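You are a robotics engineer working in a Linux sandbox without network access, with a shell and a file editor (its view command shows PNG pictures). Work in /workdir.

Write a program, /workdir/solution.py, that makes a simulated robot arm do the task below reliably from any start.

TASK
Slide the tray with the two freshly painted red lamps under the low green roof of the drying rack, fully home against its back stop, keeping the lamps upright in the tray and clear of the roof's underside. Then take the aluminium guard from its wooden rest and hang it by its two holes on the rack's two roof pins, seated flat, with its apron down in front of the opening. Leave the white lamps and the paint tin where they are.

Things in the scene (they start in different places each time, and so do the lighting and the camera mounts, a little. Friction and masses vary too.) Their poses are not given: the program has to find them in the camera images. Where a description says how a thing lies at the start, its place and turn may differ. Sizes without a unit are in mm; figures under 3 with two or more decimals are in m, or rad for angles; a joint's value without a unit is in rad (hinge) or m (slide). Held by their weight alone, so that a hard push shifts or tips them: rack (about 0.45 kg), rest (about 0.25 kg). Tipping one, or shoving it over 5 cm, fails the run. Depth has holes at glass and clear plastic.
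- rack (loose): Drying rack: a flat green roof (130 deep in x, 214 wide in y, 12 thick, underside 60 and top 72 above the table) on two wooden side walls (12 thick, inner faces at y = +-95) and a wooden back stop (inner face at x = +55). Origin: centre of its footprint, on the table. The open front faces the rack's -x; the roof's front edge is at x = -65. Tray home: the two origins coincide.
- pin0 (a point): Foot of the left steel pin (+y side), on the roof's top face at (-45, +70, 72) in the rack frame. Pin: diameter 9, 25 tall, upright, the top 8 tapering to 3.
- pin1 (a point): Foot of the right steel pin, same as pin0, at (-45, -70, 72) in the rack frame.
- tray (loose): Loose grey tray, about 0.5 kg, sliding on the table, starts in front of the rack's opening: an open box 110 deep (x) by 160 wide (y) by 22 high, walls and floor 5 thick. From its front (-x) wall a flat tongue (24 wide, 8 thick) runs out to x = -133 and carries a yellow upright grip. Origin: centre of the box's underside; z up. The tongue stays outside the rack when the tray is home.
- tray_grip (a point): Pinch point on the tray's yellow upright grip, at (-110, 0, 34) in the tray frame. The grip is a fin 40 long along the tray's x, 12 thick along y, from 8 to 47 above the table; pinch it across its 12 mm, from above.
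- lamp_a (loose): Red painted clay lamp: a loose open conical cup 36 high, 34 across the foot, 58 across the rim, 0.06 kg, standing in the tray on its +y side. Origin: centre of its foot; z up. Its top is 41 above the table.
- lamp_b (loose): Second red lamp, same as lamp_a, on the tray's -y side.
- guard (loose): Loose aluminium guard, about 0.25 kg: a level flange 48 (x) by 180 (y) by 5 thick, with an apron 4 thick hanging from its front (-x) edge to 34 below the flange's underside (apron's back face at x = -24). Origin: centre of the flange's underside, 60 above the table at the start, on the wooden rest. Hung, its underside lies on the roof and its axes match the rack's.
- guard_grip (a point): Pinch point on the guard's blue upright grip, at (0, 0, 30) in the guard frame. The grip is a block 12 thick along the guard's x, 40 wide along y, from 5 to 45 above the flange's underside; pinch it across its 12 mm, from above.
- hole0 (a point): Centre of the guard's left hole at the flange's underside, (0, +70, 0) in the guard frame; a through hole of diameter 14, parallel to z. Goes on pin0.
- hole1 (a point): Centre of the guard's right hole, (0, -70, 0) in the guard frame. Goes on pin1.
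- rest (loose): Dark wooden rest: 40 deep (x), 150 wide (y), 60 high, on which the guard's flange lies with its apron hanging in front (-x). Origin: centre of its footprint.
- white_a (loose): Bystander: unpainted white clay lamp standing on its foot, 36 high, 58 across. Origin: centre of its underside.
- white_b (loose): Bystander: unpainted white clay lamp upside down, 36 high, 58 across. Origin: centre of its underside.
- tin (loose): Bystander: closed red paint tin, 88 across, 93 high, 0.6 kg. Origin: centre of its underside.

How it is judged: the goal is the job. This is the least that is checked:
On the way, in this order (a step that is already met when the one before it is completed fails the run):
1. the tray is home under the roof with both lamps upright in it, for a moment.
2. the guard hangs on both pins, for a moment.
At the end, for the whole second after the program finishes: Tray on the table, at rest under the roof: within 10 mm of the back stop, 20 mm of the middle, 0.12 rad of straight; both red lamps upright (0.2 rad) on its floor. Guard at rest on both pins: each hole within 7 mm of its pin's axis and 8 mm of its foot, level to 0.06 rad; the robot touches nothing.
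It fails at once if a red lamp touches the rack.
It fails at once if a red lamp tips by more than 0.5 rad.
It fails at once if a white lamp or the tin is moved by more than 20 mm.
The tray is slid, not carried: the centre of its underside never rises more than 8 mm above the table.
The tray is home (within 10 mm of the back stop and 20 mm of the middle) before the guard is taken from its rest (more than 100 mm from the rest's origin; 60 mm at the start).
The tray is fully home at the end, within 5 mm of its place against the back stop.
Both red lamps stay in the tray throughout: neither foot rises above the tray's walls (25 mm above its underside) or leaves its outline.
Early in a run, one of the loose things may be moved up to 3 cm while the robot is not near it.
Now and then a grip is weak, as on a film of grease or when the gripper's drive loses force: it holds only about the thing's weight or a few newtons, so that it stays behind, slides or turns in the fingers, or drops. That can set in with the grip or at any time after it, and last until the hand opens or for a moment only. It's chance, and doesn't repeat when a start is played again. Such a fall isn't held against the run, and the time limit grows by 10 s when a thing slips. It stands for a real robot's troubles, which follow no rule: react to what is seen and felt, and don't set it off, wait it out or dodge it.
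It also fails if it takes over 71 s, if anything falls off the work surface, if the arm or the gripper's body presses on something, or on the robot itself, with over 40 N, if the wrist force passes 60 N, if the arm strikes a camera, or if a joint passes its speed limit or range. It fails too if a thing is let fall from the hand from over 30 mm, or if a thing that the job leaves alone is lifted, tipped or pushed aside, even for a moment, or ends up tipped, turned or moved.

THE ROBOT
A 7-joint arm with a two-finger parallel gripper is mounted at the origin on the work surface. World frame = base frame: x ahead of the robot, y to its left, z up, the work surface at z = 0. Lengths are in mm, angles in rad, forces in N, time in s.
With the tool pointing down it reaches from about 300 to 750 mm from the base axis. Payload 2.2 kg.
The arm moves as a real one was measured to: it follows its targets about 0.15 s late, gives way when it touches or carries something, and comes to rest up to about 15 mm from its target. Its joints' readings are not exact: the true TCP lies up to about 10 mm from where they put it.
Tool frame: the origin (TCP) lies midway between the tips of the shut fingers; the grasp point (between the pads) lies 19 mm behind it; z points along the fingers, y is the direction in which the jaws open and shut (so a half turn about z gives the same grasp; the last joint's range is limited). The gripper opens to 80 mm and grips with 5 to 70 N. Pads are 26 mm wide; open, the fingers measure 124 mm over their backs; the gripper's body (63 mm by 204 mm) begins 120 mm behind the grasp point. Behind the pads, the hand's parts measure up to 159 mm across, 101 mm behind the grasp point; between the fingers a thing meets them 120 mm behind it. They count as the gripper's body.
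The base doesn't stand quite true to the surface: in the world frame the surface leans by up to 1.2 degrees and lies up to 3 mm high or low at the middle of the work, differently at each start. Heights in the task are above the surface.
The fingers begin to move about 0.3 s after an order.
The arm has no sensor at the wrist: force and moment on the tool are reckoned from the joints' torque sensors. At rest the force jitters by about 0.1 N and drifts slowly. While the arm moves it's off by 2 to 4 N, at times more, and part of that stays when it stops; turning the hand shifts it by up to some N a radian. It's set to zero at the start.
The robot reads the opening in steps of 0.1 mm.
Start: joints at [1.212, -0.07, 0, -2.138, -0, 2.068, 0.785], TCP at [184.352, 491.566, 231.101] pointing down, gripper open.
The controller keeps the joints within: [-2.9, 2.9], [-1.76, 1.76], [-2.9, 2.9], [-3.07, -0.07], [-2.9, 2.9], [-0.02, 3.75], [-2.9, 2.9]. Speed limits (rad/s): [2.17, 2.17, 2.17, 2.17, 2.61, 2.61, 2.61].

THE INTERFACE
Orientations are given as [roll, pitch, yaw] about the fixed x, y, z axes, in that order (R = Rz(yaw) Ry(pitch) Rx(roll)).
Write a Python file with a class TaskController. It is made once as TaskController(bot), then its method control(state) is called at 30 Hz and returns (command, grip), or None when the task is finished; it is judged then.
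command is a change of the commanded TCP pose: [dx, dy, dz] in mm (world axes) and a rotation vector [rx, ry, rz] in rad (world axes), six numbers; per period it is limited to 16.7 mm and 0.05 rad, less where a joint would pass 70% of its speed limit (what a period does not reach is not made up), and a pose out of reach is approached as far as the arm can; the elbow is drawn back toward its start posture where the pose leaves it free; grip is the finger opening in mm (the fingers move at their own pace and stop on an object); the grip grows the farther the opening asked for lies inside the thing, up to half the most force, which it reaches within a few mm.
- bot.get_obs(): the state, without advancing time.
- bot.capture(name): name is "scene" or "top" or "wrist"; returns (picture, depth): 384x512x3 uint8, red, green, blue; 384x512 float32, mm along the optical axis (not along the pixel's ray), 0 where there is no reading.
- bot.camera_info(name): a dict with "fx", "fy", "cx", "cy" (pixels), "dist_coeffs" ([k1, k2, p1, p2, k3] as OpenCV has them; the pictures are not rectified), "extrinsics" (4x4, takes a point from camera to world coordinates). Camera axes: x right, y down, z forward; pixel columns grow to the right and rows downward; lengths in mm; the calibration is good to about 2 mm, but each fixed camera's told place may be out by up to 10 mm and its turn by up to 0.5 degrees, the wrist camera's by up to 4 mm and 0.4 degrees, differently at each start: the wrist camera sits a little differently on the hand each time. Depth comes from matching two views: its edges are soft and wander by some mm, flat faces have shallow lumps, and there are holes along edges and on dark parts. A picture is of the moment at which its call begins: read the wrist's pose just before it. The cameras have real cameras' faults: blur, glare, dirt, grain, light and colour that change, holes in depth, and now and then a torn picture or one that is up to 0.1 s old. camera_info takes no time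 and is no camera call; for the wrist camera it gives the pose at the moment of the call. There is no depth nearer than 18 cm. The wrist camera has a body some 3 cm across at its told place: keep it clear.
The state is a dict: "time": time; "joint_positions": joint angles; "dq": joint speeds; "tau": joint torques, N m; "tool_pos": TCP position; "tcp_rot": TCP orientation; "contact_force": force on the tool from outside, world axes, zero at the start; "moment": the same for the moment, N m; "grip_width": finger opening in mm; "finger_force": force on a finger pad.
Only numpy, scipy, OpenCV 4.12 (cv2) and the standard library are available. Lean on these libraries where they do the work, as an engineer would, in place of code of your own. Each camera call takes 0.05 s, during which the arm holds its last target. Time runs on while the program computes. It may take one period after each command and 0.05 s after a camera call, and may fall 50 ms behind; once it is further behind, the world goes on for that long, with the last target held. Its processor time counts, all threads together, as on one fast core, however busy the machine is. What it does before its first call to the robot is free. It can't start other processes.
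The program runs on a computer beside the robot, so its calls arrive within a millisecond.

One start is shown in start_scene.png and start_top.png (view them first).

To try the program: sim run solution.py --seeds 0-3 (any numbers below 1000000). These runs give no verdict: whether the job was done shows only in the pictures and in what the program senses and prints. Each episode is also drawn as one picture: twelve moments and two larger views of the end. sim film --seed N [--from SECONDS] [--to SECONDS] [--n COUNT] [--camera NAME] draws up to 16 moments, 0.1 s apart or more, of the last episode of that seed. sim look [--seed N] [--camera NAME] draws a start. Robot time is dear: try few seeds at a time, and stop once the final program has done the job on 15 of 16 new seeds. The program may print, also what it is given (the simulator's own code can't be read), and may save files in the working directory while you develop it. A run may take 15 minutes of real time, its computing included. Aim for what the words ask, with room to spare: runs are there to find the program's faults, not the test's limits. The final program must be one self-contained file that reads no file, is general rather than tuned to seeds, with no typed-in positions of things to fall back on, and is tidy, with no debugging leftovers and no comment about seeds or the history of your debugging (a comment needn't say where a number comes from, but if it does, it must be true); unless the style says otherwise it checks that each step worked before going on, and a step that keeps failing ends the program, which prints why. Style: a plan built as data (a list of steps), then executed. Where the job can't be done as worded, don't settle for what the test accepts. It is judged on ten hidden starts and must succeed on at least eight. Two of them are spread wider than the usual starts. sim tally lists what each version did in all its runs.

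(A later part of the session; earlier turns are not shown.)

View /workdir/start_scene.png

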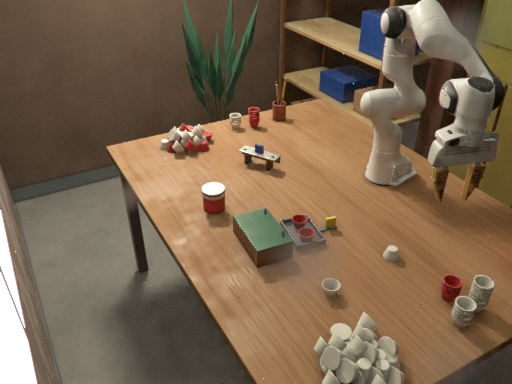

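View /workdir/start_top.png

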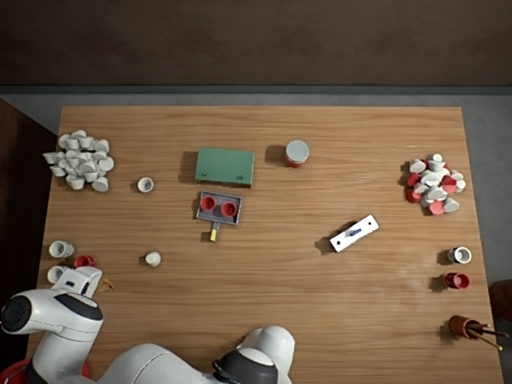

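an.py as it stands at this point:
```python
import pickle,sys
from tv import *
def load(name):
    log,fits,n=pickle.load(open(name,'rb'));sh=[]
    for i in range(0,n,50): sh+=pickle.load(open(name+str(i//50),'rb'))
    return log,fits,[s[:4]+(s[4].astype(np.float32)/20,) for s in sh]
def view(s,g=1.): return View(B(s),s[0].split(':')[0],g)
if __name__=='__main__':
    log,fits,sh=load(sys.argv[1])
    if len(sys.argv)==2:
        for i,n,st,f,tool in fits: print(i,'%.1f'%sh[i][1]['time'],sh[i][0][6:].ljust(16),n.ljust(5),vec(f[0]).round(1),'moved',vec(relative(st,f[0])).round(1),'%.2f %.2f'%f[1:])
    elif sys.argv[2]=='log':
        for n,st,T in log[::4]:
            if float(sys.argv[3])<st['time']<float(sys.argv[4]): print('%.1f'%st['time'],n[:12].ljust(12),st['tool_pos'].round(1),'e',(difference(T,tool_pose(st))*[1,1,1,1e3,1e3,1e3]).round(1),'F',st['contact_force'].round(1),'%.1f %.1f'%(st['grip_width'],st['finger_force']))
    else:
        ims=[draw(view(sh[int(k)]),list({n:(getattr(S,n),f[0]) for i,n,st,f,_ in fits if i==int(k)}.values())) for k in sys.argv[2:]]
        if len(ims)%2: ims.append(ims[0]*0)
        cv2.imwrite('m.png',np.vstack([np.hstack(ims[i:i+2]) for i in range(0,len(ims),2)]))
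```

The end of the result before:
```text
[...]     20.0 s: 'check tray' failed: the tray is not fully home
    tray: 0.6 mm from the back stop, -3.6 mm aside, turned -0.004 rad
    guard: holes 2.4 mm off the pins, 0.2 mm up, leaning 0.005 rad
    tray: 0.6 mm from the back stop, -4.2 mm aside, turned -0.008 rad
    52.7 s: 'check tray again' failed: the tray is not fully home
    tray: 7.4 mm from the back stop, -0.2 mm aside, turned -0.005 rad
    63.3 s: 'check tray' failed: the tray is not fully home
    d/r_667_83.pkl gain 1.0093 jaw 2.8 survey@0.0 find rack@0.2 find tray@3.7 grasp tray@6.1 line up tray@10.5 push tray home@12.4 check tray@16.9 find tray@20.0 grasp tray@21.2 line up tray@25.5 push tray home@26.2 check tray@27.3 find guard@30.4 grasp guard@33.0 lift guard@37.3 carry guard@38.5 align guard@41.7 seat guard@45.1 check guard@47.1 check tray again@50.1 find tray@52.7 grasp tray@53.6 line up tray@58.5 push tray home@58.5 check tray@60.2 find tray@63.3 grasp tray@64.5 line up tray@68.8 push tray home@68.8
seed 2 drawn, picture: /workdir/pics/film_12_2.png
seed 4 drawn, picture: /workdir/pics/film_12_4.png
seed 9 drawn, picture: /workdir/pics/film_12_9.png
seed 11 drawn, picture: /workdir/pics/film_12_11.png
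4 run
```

```bash
cd /workdir; for f in 706_91 667_83; do python3 an.py d/r_$f.pkl | grep -E "rack|tray" | grep -v "push tray home   TRAY.*1.00$"; echo; done;  python3 an.py d/r_694_100.pkl | grep lift; python3 an.py d/r_694_100.pkl log 33.5 38.5;  python3 an.py d/r_667_83.pkl log 55 61
```

```text
1 3.6 find rack        RACK  [ 707.4   90.6    5.4    2.8  -25.7 -177.7] moved [ 1.5 -0.2 -1.1  0.2 -0.1 22.2] 1.00 nan
2 3.8 find rack        RACK  [ 707.5   90.6    5.4    2.7  -25.6 -177.4] moved [ 1.5 -0.1  0.2  0.1  0.1 22.6] 1.00 nan
3 3.9 find rack        RACK  [ 694.6  109.   -14.2   20.4    3.4 -172.9] moved [-1.7 -7.  -1.3  1.1 -0.7  4.6] 0.93 0.58
4 6.1 find tray        TRAY  [ 558.4  137.4    4.7   15.2  -22.6 -370. ] moved [ 1.4  0.3  0.6  1.1 -0.   7.6] 0.97 0.85
5 6.2 find tray        TRAY  [ 558.4  137.4    4.6   15.2  -22.5 -370.1] moved [ 1.4  0.3  0.6  1.1 -0.   7.5] 0.97 0.86
6 7.7 grasp tray       TRAY  [ 555.7  141.     5.9   16.7  -22.7 -367.9] moved [-3.8  2.3  1.3  1.6 -0.1  2.2] 0.95 0.81
7 7.7 grasp tray       TRAY  [ 555.7  141.     5.9   16.7  -22.6 -367.6] moved [-3.8  2.3  1.3  1.5 -0.   2.5] 0.96 0.79
8 10.6 grasp tray       TRAY  [ 554.3  141.9    6.1   17.   -23.  -359.6] moved [-1.7  0.4  0.2  0.5 -0.2  8.2] 0.96 1.00
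9 10.7 grasp tray       TRAY  [ 554.3  141.9    6.1   17.1  -23.  -359.7] moved [-1.7  0.4  0.2  0.5 -0.3  7.7] 0.96 1.00
10 11.0 line up tray     TRAY  [ 554.3  141.9    6.1   17.2  -23.2 -358.7] moved [-0.  -0.4  0.   0.3 -0.3 -3.4] 0.94 1.00
11 11.4 line up tray     TRAY  [ 562.1  128.1    5.9    7.5  -21.4 -269. ] moved [-0.   0.6  0.3  0.8 -0.4  4.3] 0.94 1.00
12 11.8 line up tray     TRAY  [ 569.1  114.7    6.     5.5  -20.7 -187.7] moved [-0.  -0.5  0.3  0.7 -0.5 -5.8] 0.95 1.00
13 12.7 line up tray     TRAY  [ 570.2  113.4    6.3   10.2  -19.6 -177.4] moved [-0.1 -0.5 -0.   0.4 -0.4 -4. ] 0.96 1.00
14 12.8 line up tray     TRAY  [ 570.2  113.4    6.3   10.3  -19.6 -178.2] moved [-0.  -0.6 -0.   0.3 -0.5 -4.8] 0.95 1.00
15 12.9 line up tray     RACK  [ 694.2  108.4  -14.6   18.1    4.1 -171.2] moved [-1.9 -7.6 -1.6  1.  -0.5  6.3] 0.93 0.58
23 15.3 push tray home   RACK  [ 704.4   91.1    8.2    2.6  -25.7 -173.5] moved [-3. -0.  0. -0. -0.  4.] 1.00 nan
24 15.3 push tray home   RACK  [ 704.4   91.1    8.2    2.6  -25.7 -173.6] moved [-3. -0.  0. -0. -0.  4.] 1.00 nan
26 20.1 check tray       RACK  [ 709.5   91.5    6.5    3.2  -25.7 -177.9] moved [ 4.9  1.3 -1.8  0.4  0.  -4.4] 1.00 1.00
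26 20.1 check tray       TRAY  [ 708.2   87.2    6.     6.3  -25.6 -178.9] moved [-2.8  0.6 -0.1  0.1  0.1 -1. ] 1.00 1.00
27 20.2 check tray       RACK  [ 709.5   91.6    6.5    3.6  -25.6 -177.1] moved [-0.   0.  -0.1  0.4  0.1  0.8] 1.00 1.00
27 20.2 check tray       TRAY  [ 708.3   87.4    6.1    6.2  -25.6 -176.7] moved [-2.7  0.8  0.  -0.   0.2  0.4] 1.00 0.94
28 21.3 find tray        TRAY  [ 707.9   87.7    6.3    6.7  -25.8 -178.4] moved [  0.4  -5.6   0.3   0.4   0.2 -50.7] 1.00 0.89
29 21.4 find tray        TRAY  [ 708.    87.8    6.3    6.6  -25.5 -177.4] moved [  0.4  -5.5   0.3   0.4   0.1 -49.7] 1.00 0.83
30 22.8 grasp tray       TRAY  [ 706.8   89.2    6.4    7.1  -25.6 -176.9] moved [-1.4  1.2  0.1  0.6  0.   1. ] 0.94 1.00
31 22.8 grasp tray       TRAY  [ 706.8   89.4    6.4    6.8  -25.6 -174.3] moved [-1.4  1.4  0.2  0.3  0.1  3.6] 0.96 1.00
32 25.7 line up tray     RACK  [ 696.5  109.3  -14.3   26.1    1.9 -172.4] moved [-2.6 -2.8 -1.6  0.1 -0.6  5. ] 0.96 0.54
33 25.7 push tray home   RACK  [ 706.7   94.5    6.4    3.2  -25.6 -173. ] moved [-3.3  2.4 -0.   0.  -0.   4.6] 1.00 nan
34 25.8 push tray home   RACK  [ 706.7   94.5    6.4    3.2  -25.6 -172.9] moved [-3.3  2.4 -0.  -0.   0.   4.6] 1.00 nan
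35 30.4 check tray       RACK  [ 710.2   91.8    6.5    3.9  -25.4 -182.3] moved [ 3.9 -2.1  0.1  0.4  0.2 -9.3] 1.00 1.00
35 30.4 check tray       TRAY  [ 709.1   91.     6.5    6.8  -25.9 -187.8] moved [-2.1 -1.8  0.3  0.3  0.1 -5.6] 1.00 1.00
36 30.4 check tray       RACK  [ 710.2   91.8    6.5    4.3  -25.3 -181.7] moved [-0.   0.  -0.1  0.4  0.1  0.5] 1.00 1.00
36 30.4 check tray       TRAY  [ 709.    91.     6.3    6.6  -25.6 -188.1] moved [-2.2 -1.9  0.2  0.1  0.1 -6.4] 1.00 1.00
55 52.8 check tray again RACK  [ 710.    91.9    6.2    5.   -25.1 -182.1] moved [-6.6  2.   1.6  0.3  0.1  1.5] 1.00 1.00
55 52.8 check tray again TRAY  [ 708.8   90.7    6.     6.9  -25.4 -190.8] moved [ 3.7 -1.2  0.1  0.6  0.1 -8.8] 0.96 1.00
56 52.9 check tray again RACK  [ 710.    91.9    6.3    5.   -25.  -182.6] moved [-0.  -0.   0.   0.   0.1 -0.5] 1.00 0.91
56 52.9 check tray again TRAY  [ 709.    90.9    6.2    6.8  -25.9 -188. ] moved [ 3.9 -0.9  0.2  0.6  0.1 -5.5] 1.00 1.00

1 3.5 find rack        RACK  [ 668.6   82.7    1.5  -16.7  -32.  -198.3] moved [ 1.6  0.1 -3.  -0.2  0.1  1.8] 1.00 nan
2 3.7 find rack        RACK  [ 668.7   82.7    1.5  -16.4  -31.9 -199.6] moved [1.8 0.  0.3 0.  0.2 0.4] 1.00 nan
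3 3.8 find rack        RACK  [ 659.7   85.2    1.    -9.8   -3.3 -190.6] moved [ 1.5 -2.2 -0.5  0.8 -0.9  8.9] 0.92 0.54
4 5.9 find tray        TRAY  [ 516.2  150.2   -1.5   -4.8  -33.  -358.2] moved [-0.6  1.9  0.6  0.5 -0.4 41.5] 0.97 0.82
5 6.1 find tray        TRAY  [ 516.2  150.2   -1.5   -4.6  -32.5 -358.3] moved [-0.6  1.9  0.6  0.6 -0.3 41.3] 0.98 0.83
6 7.5 grasp tray       TRAY  [ 513.3  154.5   -0.3   -3.2  -32.8 -356.5] moved [-4.2  3.   1.3  1.5  0.   1.8] 0.95 0.85
7 7.6 grasp tray       TRAY  [ 513.2  154.5   -0.4   -3.2  -32.8 -356.7] moved [-4.2  3.   1.2  1.6 -0.1  1.5] 0.93 0.85
8 10.4 grasp tray       TRAY  [ 511.8  155.1   -0.3   -3.5  -32.8 -337.9] moved [-1.6  0.1  0.1  0.4 -0.  18.7] 0.98 1.00
9 10.5 grasp tray       TRAY  [ 511.8  155.1   -0.3   -3.3  -32.8 -338. ] moved [-1.6  0.1  0.1  0.5 -0.  18.6] 0.98 1.00
10 10.8 line up tray     TRAY  [ 511.8  155.1   -0.4   -3.2  -33.  -337.9] moved [ 0.   0.  -0.   0.3 -0.2  0.1] 0.98 1.00
11 11.3 line up tray     TRAY  [ 516.2  142.    -0.2   -8.6  -34.  -320.8] moved [ 0.   0.2 -0.1  0.5 -0.2  0.2] 0.97 1.00
12 11.7 line up tray     TRAY  [ 524.1  125.1    0.1  -15.2  -32.4 -252.1] moved [-0.   0.1  0.1  0.7 -0.2 -1.2] 0.97 1.00
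13 12.1 line up tray     TRAY  [ 532.   110.9    0.6  -15.1  -30.  -197.8] moved [-0.   0.4  0.   0.8 -0.2  1.3] 0.97 1.00
14 12.3 line up tray     TRAY  [ 532.9  109.1    0.8  -12.8  -28.9 -192.6] moved [-0.   0.1 -0.   0.6 -0.2  0. ] 0.97 1.00
15 12.4 line up tray     TRAY  [ 532.9  109.1    0.8  -12.7  -28.7 -192.7] moved [-0.   0.2 -0.   0.4 -0.1  0.6] 0.97 1.00
23 14.8 push tray home   RACK  [ 665.4   83.4    4.1  -16.7  -32.1 -194.8] moved [-3.3 -0.  -0.  -0.  -0.2  4.2] 0.99 nan
24 14.9 push tray home   RACK  [ 665.4   83.4    4.1  -16.7  -32.1 -194.8] moved [-3.3 -0.  -0.  -0.  -0.2  4.2] 0.99 nan
26 19.9 check tray       RACK  [ 670.3   83.9    2.3  -16.1  -32.2 -200.8] moved [ 4.7  1.5 -2.   0.4  0.  -6.1] 1.00 1.00
26 19.9 check tray       TRAY  [ 668.8   79.2    2.2  -13.6  -32.  -201.1] moved [-2.9 -0.3  0.2  0.2  0.1  0.3] 1.00 1.00
27 20.0 check tray       RACK  [ 670.3   83.9    2.2  -15.8  -32.1 -201. ] moved [-0.   0.  -0.1  0.3  0.1 -0.2] 1.00 1.00
27 20.0 check tray       TRAY  [ 668.8   79.     2.1  -13.4  -32.1 -202.7] moved [ 0.1  0.1  0.1  0.3  0.1 -1.1] 1.00 1.00
28 21.1 find tray        TRAY  [ 668.4   79.7    1.9  -13.   -32.2 -201.3] moved [ 1.6  4.2  0.1  0.6 -0.  51.1] 1.00 0.94
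29 21.2 find tray        TRAY  [ 668.2   80.1    1.8  -13.2  -31.7 -197.4] moved [ 1.3  4.5 -0.   0.5  0.  54.9] 1.00 0.94
30 23.1 grasp tray       TRAY  [ 667.2   81.     1.9  -12.5  -31.9 -202.3] moved [-1.3  0.9  0.2  0.5  0.1 -2.9] 0.94 0.87
31 23.2 grasp tray       TRAY  [ 667.2   81.     1.8  -12.4  -32.  -202.7] moved [-1.3  0.8  0.1  0.6 -0.  -3.4] 0.94 0.81
32 26.2 push tray home   RACK  [ 667.2   84.5    2.1  -16.1  -32.1 -196.4] moved [-3.2 -0.   0.   0.  -0.   4.5] 0.98 nan
33 26.3 push tray home   RACK  [ 667.2   84.5    2.1  -16.1  -32.1 -196.6] moved [-3.2 -0.   0.   0.  -0.   4.4] 0.98 nan
34 30.3 check tray       RACK  [ 671.3   84.3    2.2  -15.4  -32.  -207.1] moved [  4.    0.6   0.    0.4   0.2 -10.6] 1.00 1.00
34 30.3 check tray       TRAY  [ 670.    80.8    2.3  -13.2  -32.  -211.7] moved [-2.3 -2.1  0.3  0.1  0.2 -4.1] 1.00 0.94
35 30.4 check tray       RACK  [ 671.3   84.3    2.2  -15.   -31.8 -207.1] moved [ 0.   0.   0.   0.3  0.2 -0.1] 1.00 1.00
35 30.4 check tray       TRAY  [ 669.9   81.     2.2  -13.2  -32.  -210.2] moved [ 0.5 -1.4  0.3  0.1  0.1 -2.5] 1.00 1.00
54 52.6 check tray again RACK  [ 671.2   84.5    1.9  -13.3  -32.7 -207.5] moved [-8.1  2.3  1.7 -0.1  0.2  2.1] 1.00 1.00
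54 52.6 check tray again TRAY  [ 669.7   80.5    1.6  -12.8  -31.9 -216.7] moved [ 3.4 -1.5 -0.   0.6  0.  -8.6] 1.00 0.87
55 52.7 check tray again RACK  [ 671.1   84.5    2.   -13.4  -32.5 -208. ] moved [-0.  -0.   0.1 -0.1  0.3 -0.5] 1.00 0.91
55 52.7 check tray again TRAY  [ 669.8   80.5    2.   -12.8  -31.9 -215.6] moved [ 3.6 -1.4  0.3  0.5  0.2 -7.1] 1.00 0.93
56 53.5 find tray        TRAY  [ 669.5   81.8    2.2  -12.4  -31.8 -208. ] moved [  0.5  -4.6   0.4   0.7   0.2 -41.4] 1.00 0.93
57 53.6 find tray        TRAY  [ 669.2   81.1    2.1  -12.4  -31.9 -214.6] moved [ 1.4  4.1  0.3  0.5  0.1 52. ] 1.00 0.87
58 55.6 grasp tray       TRAY  [ 668.6   82.8    2.2  -12.2  -31.7 -211. ] moved [-1.   1.1  0.1  0.2  0.1  0.4] 0.90 1.00
59 55.7 grasp tray       TRAY  [ 668.7   82.9    2.1  -12.3  -31.6 -209.8] moved [-1.   1.3  0.   0.2  0.2  1.6] 0.92 0.85
60 58.5 push tray home   RACK  [ 661.5   88.9    1.8  -13.5  -32.6 -201.2] moved [-10.3   2.3  -0.    0.   -0.    6.6] 0.91 nan
61 58.6 push tray home   RACK  [ 661.5   88.9    1.8  -13.5  -32.6 -201.2] moved [-10.3   2.3  -0.    0.   -0.    6.6] 0.91 nan
62 63.2 check tray       RACK  [ 671.4   84.4    2.4  -13.2  -32.5 -207.4] moved [10.6 -2.4  0.2  0.2  0.2 -6.2] 1.00 0.78
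62 63.2 check tray       TRAY  [ 664.    85.7    2.2  -12.2  -32.  -212.7] moved [-2.8 -0.4  0.4  0.6  0.1 -4.8] 1.00 0.80
63 63.3 check tray       RACK  [ 671.3   84.4    2.3  -13.1  -32.3 -207.2] moved [-0.   0.  -0.   0.1  0.2  0.2] 1.00 0.89
63 63.3 check tray       TRAY  [ 664.2   85.8    2.1  -12.4  -32.  -211. ] moved [-2.6 -0.2  0.3  0.7  0.1 -3.3] 1.00 1.00
64 64.4 find tray        TRAY  [ 663.7   86.5    1.7  -12.5  -32.3 -209. ] moved [  0.4  -5.3  -0.1   0.4  -0.1 -46.7] 1.00 1.00
65 64.5 find tray        TRAY  [ 663.7   86.5    1.7  -12.6  -32.  -209.5] moved [ 1.6  4.2  0.   0.5  0.1 52.8] 1.00 0.89
66 66.4 grasp tray       TRAY  [ 662.9   87.6    2.   -12.1  -32.  -212. ] moved [-1.   0.9  0.3  0.4  0.2 -2.7] 0.90 0.92
67 66.5 grasp tray       TRAY  [ 662.9   87.6    2.2  -12.1  -31.9 -212.1] moved [-1.   0.9  0.6  0.4  0.3 -2.8] 0.90 0.80
68 68.8 push tray home   RACK  [ 661.4   86.5    2.1  -13.4  -32.3 -200.7] moved [-10.2  -0.1   0.    0.   -0.    6.6] 0.92 nan
69 68.9 push tray home   RACK  [ 661.4   86.5    2.1  -13.4  -32.3 -200.8] moved [-10.2  -0.1   0.    0.   -0.    6.5] 0.92 nan

41 35.6 lift guard       GUARD [ 429.3 -230.5   66.4  -11.6    1.8  167.2] moved [-0.2  1.7 -0.8 17.8 -0.1  0.5] 0.98 1.00
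42 35.7 lift guard       GUARD [ 429.3 -230.5   66.5  -12.1    1.7  167.2] moved [-0.2  1.8 -0.8 17.3 -0.2  0.5] 0.98 1.00
43 36.7 lift guard       GUARD [ 428.1 -230.3   67.2  -23.5   -2.2  166.4] moved [ -0.1   1.2 -17.8   6.4  -0.3   0.3] 0.97 0.99
44 36.8 lift guard       GUARD [ 428.  -230.2   67.2  -22.8   -1.6  166.7] moved [ -0.2   1.2 -17.7   7.    0.1   0.7] 0.97 1.00
49 45.1 lift guard       GUARD [ 430.3 -231.2   66.6  -15.5    3.2  168. ] moved [-0.1  2.3 -0.6 16.5 -0.2  1.6] 0.97 1.00
50 45.2 lift guard       GUARD [ 430.3 -231.2   66.6  -13.5    3.   168.1] moved [-0.1  2.3 -0.6 18.5 -0.5  1.7] 0.98 1.00
51 46.2 lift guard       GUARD [ 428.  -230.3   83.6  -18.7    3.7  168. ] moved [-0.1  2.3 -0.6 15.3 -0.   2. ] 0.98 1.00
52 46.3 lift guard       GUARD [ 427.7 -230.1   82.9  -16.6    4.   167.2] moved [-0.2  2.3 -0.6 16.7 -0.7  1.2] 0.97 1.00
33.5 grasp guard  [ 421.9 -231.   116. ] e [  4.3  -1.1 -21.5   4.9   0.4   0.2] F [-0.1  0.4 -0.3] 39.9 0.0
33.6 grasp guard  [ 422.5 -231.8   99.9] e [  3.7  -0.3 -15.    7.2  -1.2  -0.6] F [-0.8  1.1 -0.6] 39.9 0.0
33.8 grasp guard  [ 424.5 -232.8   85.1] e [ 1.8  0.8 -4.5  7.7 -3.   0.5] F [-0.6  0.1 -1. ] 39.9 0.0
33.9 grasp guard  [ 425.7 -232.9   76.7] e [ 0.5  0.8  3.4  6.1 -2.7  3.5] F [-0.8  0.1 -1.4] 39.9 0.0
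34.0 grasp guard  [ 426.7 -232.9   76.3] e [-0.4  0.9  3.9  4.9 -0.1  6.4] F [-2.2 -0.1 -0.9] 39.9 0.0
34.2 grasp guard  [ 428.2 -233.5   77.4] e [-1.9  1.5  2.7  5.   3.2  8.3] F [-1.4 -0.2 -1.7] 39.9 0.0
34.3 grasp guard  [ 428.7 -233.6   78.2] e [-2.5  1.6  2.   5.   4.9  9. ] F [-0.9  0.  -2. ] 39.9 0.0
34.4 grasp guard  [ 429.2 -233.7   78.9] e [-2.9  1.6  1.2  5.4  6.6  8.9] F [-1.1  0.1 -2. ] 39.9 0.0
34.6 grasp guard  [ 429.5 -233.7   79.5] e [-3.2  1.7  0.6  5.6  7.8  9. ] F [-0.7  0.4 -2.5] 39.9 0.0
34.7 grasp guard  [ 429.6 -233.8   79.7] e [-3.3  1.7  0.4  5.6  8.2  9. ] F [-0.6  0.7 -2.3] 39.9 0.0
34.8 grasp guard  [ 429.6 -233.8   79.7] e [-3.3  1.8  0.4  5.5  8.2  7.2] F [-0.4  0.7 -2.7] 39.9 0.0
35.0 grasp guard  [ 429.6 -233.8   79.7] e [-3.3  1.8  0.4  5.2  8.3  4.4] F [ 0.2  0.7 -2.7] 39.9 0.0
35.1 grasp guard  [ 429.3 -233.7   79.7] e [-3.   1.7  0.4  4.5  7.7  2.3] F [-0.   0.4 -2.6] 39.9 0.0
35.2 grasp guard  [ 428.3 -233.2   79.8] e [-2.1  1.1  0.3  2.7  4.7  1.1] F [-0.4  0.2 -2.7] 38.8 0.0
35.4 grasp guard  [ 427.6 -232.7   80.2] e [-1.3  0.7 -0.   1.4  2.3  0.5] F [-0.6  0.1 -2.6] 27.6 0.0
35.5 grasp guard  [ 427.1 -232.4   80.3] e [-0.8  0.4 -0.2  0.7  1.2  0.2] F [-0.6  0.  -2.4] 14.4 0.0
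35.6 lift guard   [ 426.7 -232.3   80.3] e [0. 0. 0. 0. 0. 0.] F [-0.1 -0.3 -2.5] 10.0 35.0
35.9 lift guard   [ 426.7 -232.3   80.3] e [ 0.   0.   2.1 -0.1  0.1  0. ] F [-0.2 -0.3 -2.5] 10.0 35.0
36.0 lift guard   [ 426.7 -232.2   80.4] e [ 0.  -0.1  8.7 -0.2  0.1 -0.1] F [-0.3 -0.1 -4.9] 10.3 28.8
36.1 lift guard   [ 425.9 -231.7   82.2] e [ 0.8 -0.6 11.6 -1.4 -1.7 -0.1] F [ 0.1  0.5 -5.3] 10.5 26.1
36.3 lift guard   [ 425.7 -231.4   89.4] e [ 1.  -0.9  4.9 -0.9  0.9  0.2] F [-0.2  0.5 -4.4] 10.0 26.1
36.4 lift guard   [ 425.5 -231.1   96.5] e [ 1.2 -1.2 -2.2 -0.1  3.8  0.5] F [-1.4  0.4 -2.3] 9.4 26.1
36.5 lift guard   [ 425.3 -231.    98. ] e [ 1.5 -1.3 -3.8 -0.1  3.9  0.6] F [-1.2  0.7 -2.1] 9.3 26.1
36.7 lift guard   [ 425.3 -231.    98. ] e [ 1.5 -1.3 -3.7 -0.1  3.9  0.6] F [-1.2  0.6 -2. ] 9.3 26.1
36.9 lift guard   [ 425.2 -230.9   97.8] e [ 1.6 -1.3 -3.9 -0.3  3.5  0.6] F [-0.5  0.4 -0.3] 9.3 26.1
37.0 lift guard   [ 425.1 -230.9   97.7] e [ 1.6 -1.4 -8.6 -0.3  3.3  0.5] F [-0.4  0.4  1.2] 9.3 26.1
37.2 lift guard   [ 424.7 -230.6   96.4] e [  2.   -1.7 -14.   -1.5   0.8   0.2] F [-0.2  0.6  2.9] 9.4 26.1
37.3 lift guard   [ 421.9 -229.1   89.7] e [  4.8  -3.2  -9.4  -7.2 -11.5  -0.2] F [0.5 1.  3. ] 10.0 26.1
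37.4 lift guard   [ 421.4 -229.1   81.8] e [  5.3  -3.2  -1.5  -9.9 -17.9  -0.1] F [-0.2  1.2  2.3] 10.5 26.1
37.6 lift guard   [ 422.  -230.4   77.8] e [  4.8  -1.9   2.5  -9.6 -17.8   1. ] F [-1.   1.7  1.5] 10.6 26.1
37.7 lift guard   [ 423.7 -231.3   77.8] e [  3.   -1.    2.5  -7.1 -12.6   0.8] F [-0.3  1.8 -2.4] 10.6 26.1
37.8 lift guard   [ 425.2 -231.5   77.9] e [ 1.5 -0.8  2.4 -5.1 -8.5 -0.1] F [ 0.2  1.3 -3.5] 10.6 26.1
38.0 lift guard   [ 426.1 -231.8   78.1] e [ 0.6 -0.5  2.2 -3.9 -5.9 -0.5] F [ 0.5  0.7 -3.6] 10.6 26.1
38.1 lift guard   [ 426.7 -232.1   78.3] e [ 0.1 -0.2  2.  -3.  -4.1 -0.4] F [ 0.2  0.9 -3.3] 10.6 26.1
38.2 find guard   [ 427.  -232.4   78.4] e [-0.2  0.1 -0.1  0.3  0.6  0. ] F [ 0.1  0.8 -3.6] 10.6 26.1
38.4 find guard   [ 427.1 -232.4   78.4] e [-0.3  0.2 -0.1  0.4  1.   0. ] F [ 0.1  0.8 -3.7] 10.6 26.1
55.0 grasp tray   [563.1 109.4  74.6] e [-2.8 -0.7  0.9 -2.1  6.6 -0.4] F [-1.8  0.6  0.5] 39.9 0.0
55.2 grasp tray   [563.2 109.5  75. ] e [-3.  -0.8  0.5 -2.5  7.2 -0.3] F [-1.8  0.5  0.5] 39.9 0.0
55.3 grasp tray   [563.2 109.5  75. ] e [-3.  -0.8  0.5 -2.7  7.1 -0.3] F [-1.8  0.6  0.4] 39.9 0.0
55.4 grasp tray   [563.2 109.6  75. ] e [-3.  -0.9  0.5 -2.9  7.1 -0.3] F [-1.7  0.6  0.4] 39.9 0.0
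55.6 grasp tray   [563.3 109.6  75.2] e [-3.  -0.9  0.4 -3.1  7.3 -0.3] F [-1.8  0.6  0.4] 39.9 0.0
55.8 grasp tray   [563.4 109.7  75.4] e [-3.1 -1.  -0.3 -3.4  7.6 -0.3] F [-1.6  0.5  0.3] 39.9 0.0
55.9 grasp tray   [563.3 109.7  75.4] e [-3.  -1.  -4.3 -3.5  7.5 -0.2] F [-1.3  0.5  0.4] 39.9 0.0
56.1 grasp tray   [561.5 109.4  74. ] e [ -1.   -0.6 -12.2  -2.9   4.2  -0.1] F [-1.2  1.3  1.1] 39.9 0.0
56.2 grasp tray   [556.1 108.3  69.5] e [  4.5   0.5 -20.6  -0.9  -6.    0.2] F [-0.8  0.3  1. ] 39.9 0.0
56.3 grasp tray   [550.9 107.2  59.6] e [ 10.    1.6 -23.9   2.2 -20.    0.2] F [-1.5  1.1  1.1] 39.9 0.0
56.5 grasp tray   [552.1 107.6  43.4] e [  8.9   1.2 -19.2   2.1 -17.6  -0.7] F [-1.5  1.2  2. ] 39.9 0.0
56.6 grasp tray   [554.5 108.4  26. ] e [  6.7   0.5  -8.5   1.2 -11.1  -2. ] F [-1.6  0.7  1.8] 39.9 0.0
56.7 grasp tray   [556.4 108.6  14.6] e [ 4.8  0.3  1.1  0.1 -4.8 -2.4] F [-1.1  0.8  1.7] 39.9 0.0
56.9 grasp tray   [558.3 108.6  12.9] e [ 2.9  0.3  2.7 -1.   0.4 -1.9] F [-2.1  0.3  1.7] 39.9 0.0
57.0 grasp tray   [561.9 109.1  15.3] e [-0.7 -0.3  0.4 -2.2  6.5 -1.7] F [-2.   0.2  1.8] 39.9 0.0
57.1 grasp tray   [563.  109.4  16. ] e [-1.8 -0.6 -0.4 -2.6  8.5 -1.7] F [-2.4  0.3  1.7] 39.9 0.0
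57.3 grasp tray   [563.  109.4  16. ] e [-1.8 -0.6 -0.4 -2.6  8.5 -1.8] F [-2.2  0.5  1.8] 39.9 0.0
57.4 grasp tray   [563.  109.4  16. ] e [-1.8 -0.6 -0.4 -2.6  8.5 -1.8] F [-2.4  0.5  1.6] 39.9 0.0
57.5 grasp tray   [563.  109.4  16. ] e [-1.8 -0.6 -0.4 -2.6  8.5 -1.7] F [-2.3  0.5  1.5] 39.9 0.0
57.7 grasp tray   [563.  109.4  16. ] e [-1.8 -0.5 -0.4 -2.6  8.4 -1.7] F [-2.3  0.6  1.6] 39.9 0.0
57.8 grasp tray   [563.  109.4  16. ] e [-1.8 -0.5 -0.4 -2.6  8.5 -1.6] F [-2.3  0.7  1.6] 39.9 0.0
57.9 grasp tray   [563.  109.4  16. ] e [-1.8 -0.5 -0.4 -2.6  8.5 -1.6] F [-2.3  0.8  1.5] 39.9 0.0
58.1 grasp tray   [563.  109.4  16. ] e [-1.8 -0.5 -0.3 -2.6  8.4 -1.7] F [-2.   0.8  1.6] 39.9 0.0
58.2 grasp tray   [562.5 109.3  15.8] e [-1.3 -0.4 -0.1 -2.3  6.8 -1.7] F [-1.7  0.8  1.1] 33.8 0.0
58.3 grasp tray   [561.7 109.1  15.5] e [-0.5 -0.2  0.1 -1.7  4.2 -1.6] F [-1.2  1.2  1.5] 21.0 0.0
58.5 grasp tray   [561.4 109.1  15.4] e [-0.2 -0.2  0.2 -1.5  3.1 -1.7] F [-0.9  1.4  0.9] 10.1 35.0
58.7 push tray ho [561.4 109.1  15.4] e [-0.3  0.3 -0.   0.  -0.   0.5] F [-0.9  1.3  1. ] 10.1 35.0
58.8 push tray ho [561.3 109.1  15.4] e [-2.8  2.6 -0.1 -0.1  0.   5.3] F [-0.8  0.8  0.9] 10.1 35.0
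59.0 push tray ho [561.3 109.5  15.4] e [-4.7  4.1 -0.2 -0.5  0.   8.4] F [-0.3 -0.4  1. ] 10.1 35.0
59.1 push tray ho [560.7 111.8  15.3] e [-4.2  1.9 -0.1 -1.6 -0.7  5.2] F [-0.3 -1.8  1.7] 10.1 35.0
59.2 push tray ho [560.3 113.   15.3] e [-3.8  0.6 -0.1 -2.3 -1.1  3.3] F [ 0.2 -2.3  3.1] 10.1 35.1
59.4 push tray ho [560.2 113.   15.2] e [-3.8  0.6 -0.1 -2.3 -1.3  3.3] F [ 0.8 -2.5  3.7] 10.1 35.1
59.5 push tray ho [560.1 113.2  15.2] e [-3.6  0.5  0.  -2.3 -1.5  3. ] F [ 0.9 -2.8  4.9] 10.1 35.1
59.6 push tray ho [559.7 113.6  15.1] e [-3.2  0.   0.1 -2.6 -1.9  2.3] F [ 1.2 -2.4  4.8] 10.1 35.1
59.8 push tray ho [558.4 114.5  15.1] e [-1.9 -0.9  0.1 -3.  -2.9  0.6] F [ 1.5 -1.6  4.4] 10.1 35.1
59.9 push tray ho [557.1 115.1  15.1] e [-0.6 -1.4  0.1 -3.1 -4.1 -0.8] F [ 1.7 -0.9  3.8] 10.1 35.1
60.0 push tray ho [556.2 115.   15.1] e [ 0.3 -1.4  0.1 -2.6 -4.8 -1.8] F [ 1.9 -0.2  3.8] 10.1 35.1
60.2 push tray ho [555.9 114.9  15.1] e [ 0.6 -1.2  0.1 -2.1 -5.  -2.6] F [2.1 0.1 3.4] 10.1 35.1
60.3 check tray   [555.7 114.7  15.1] e [ 0.1  0.1 -0.   0.2 -0.  -0.3] F [1.8 0.4 3.5] 10.1 35.0
60.4 check tray   [555.5 114.7  15.1] e [ 0.2  0.1  0.   0.5 -0.1 -0.8] F [1.5 0.4 3.3] 10.1 35.0
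60.6 check tray   [555.5 114.7  15.1] e [ 0.2  0.1  0.   0.5 -0.1 -0.8] F [1.6 0.6 3.4] 11.5 10.1
60.7 check tray   [551.3 114.7  12.4] e [ 4.5  0.1  2.7  1.5 -7.2 -2.1] F [-1.6  1.5  0.4] 22.6 0.0
60.8 check tray   [549.6 114.8  11.4] e [ 6.2 -0.   3.6  1.8 -9.9 -2.8] F [-1.6  1.1  0.8] 35.8 0.0
61.0 check tray   [550.4 115.   12.9] e [ 5.4 -0.2  2.2  1.2 -7.4 -2.7] F [-1.1  1.7  0. ] 39.7 0.0
```

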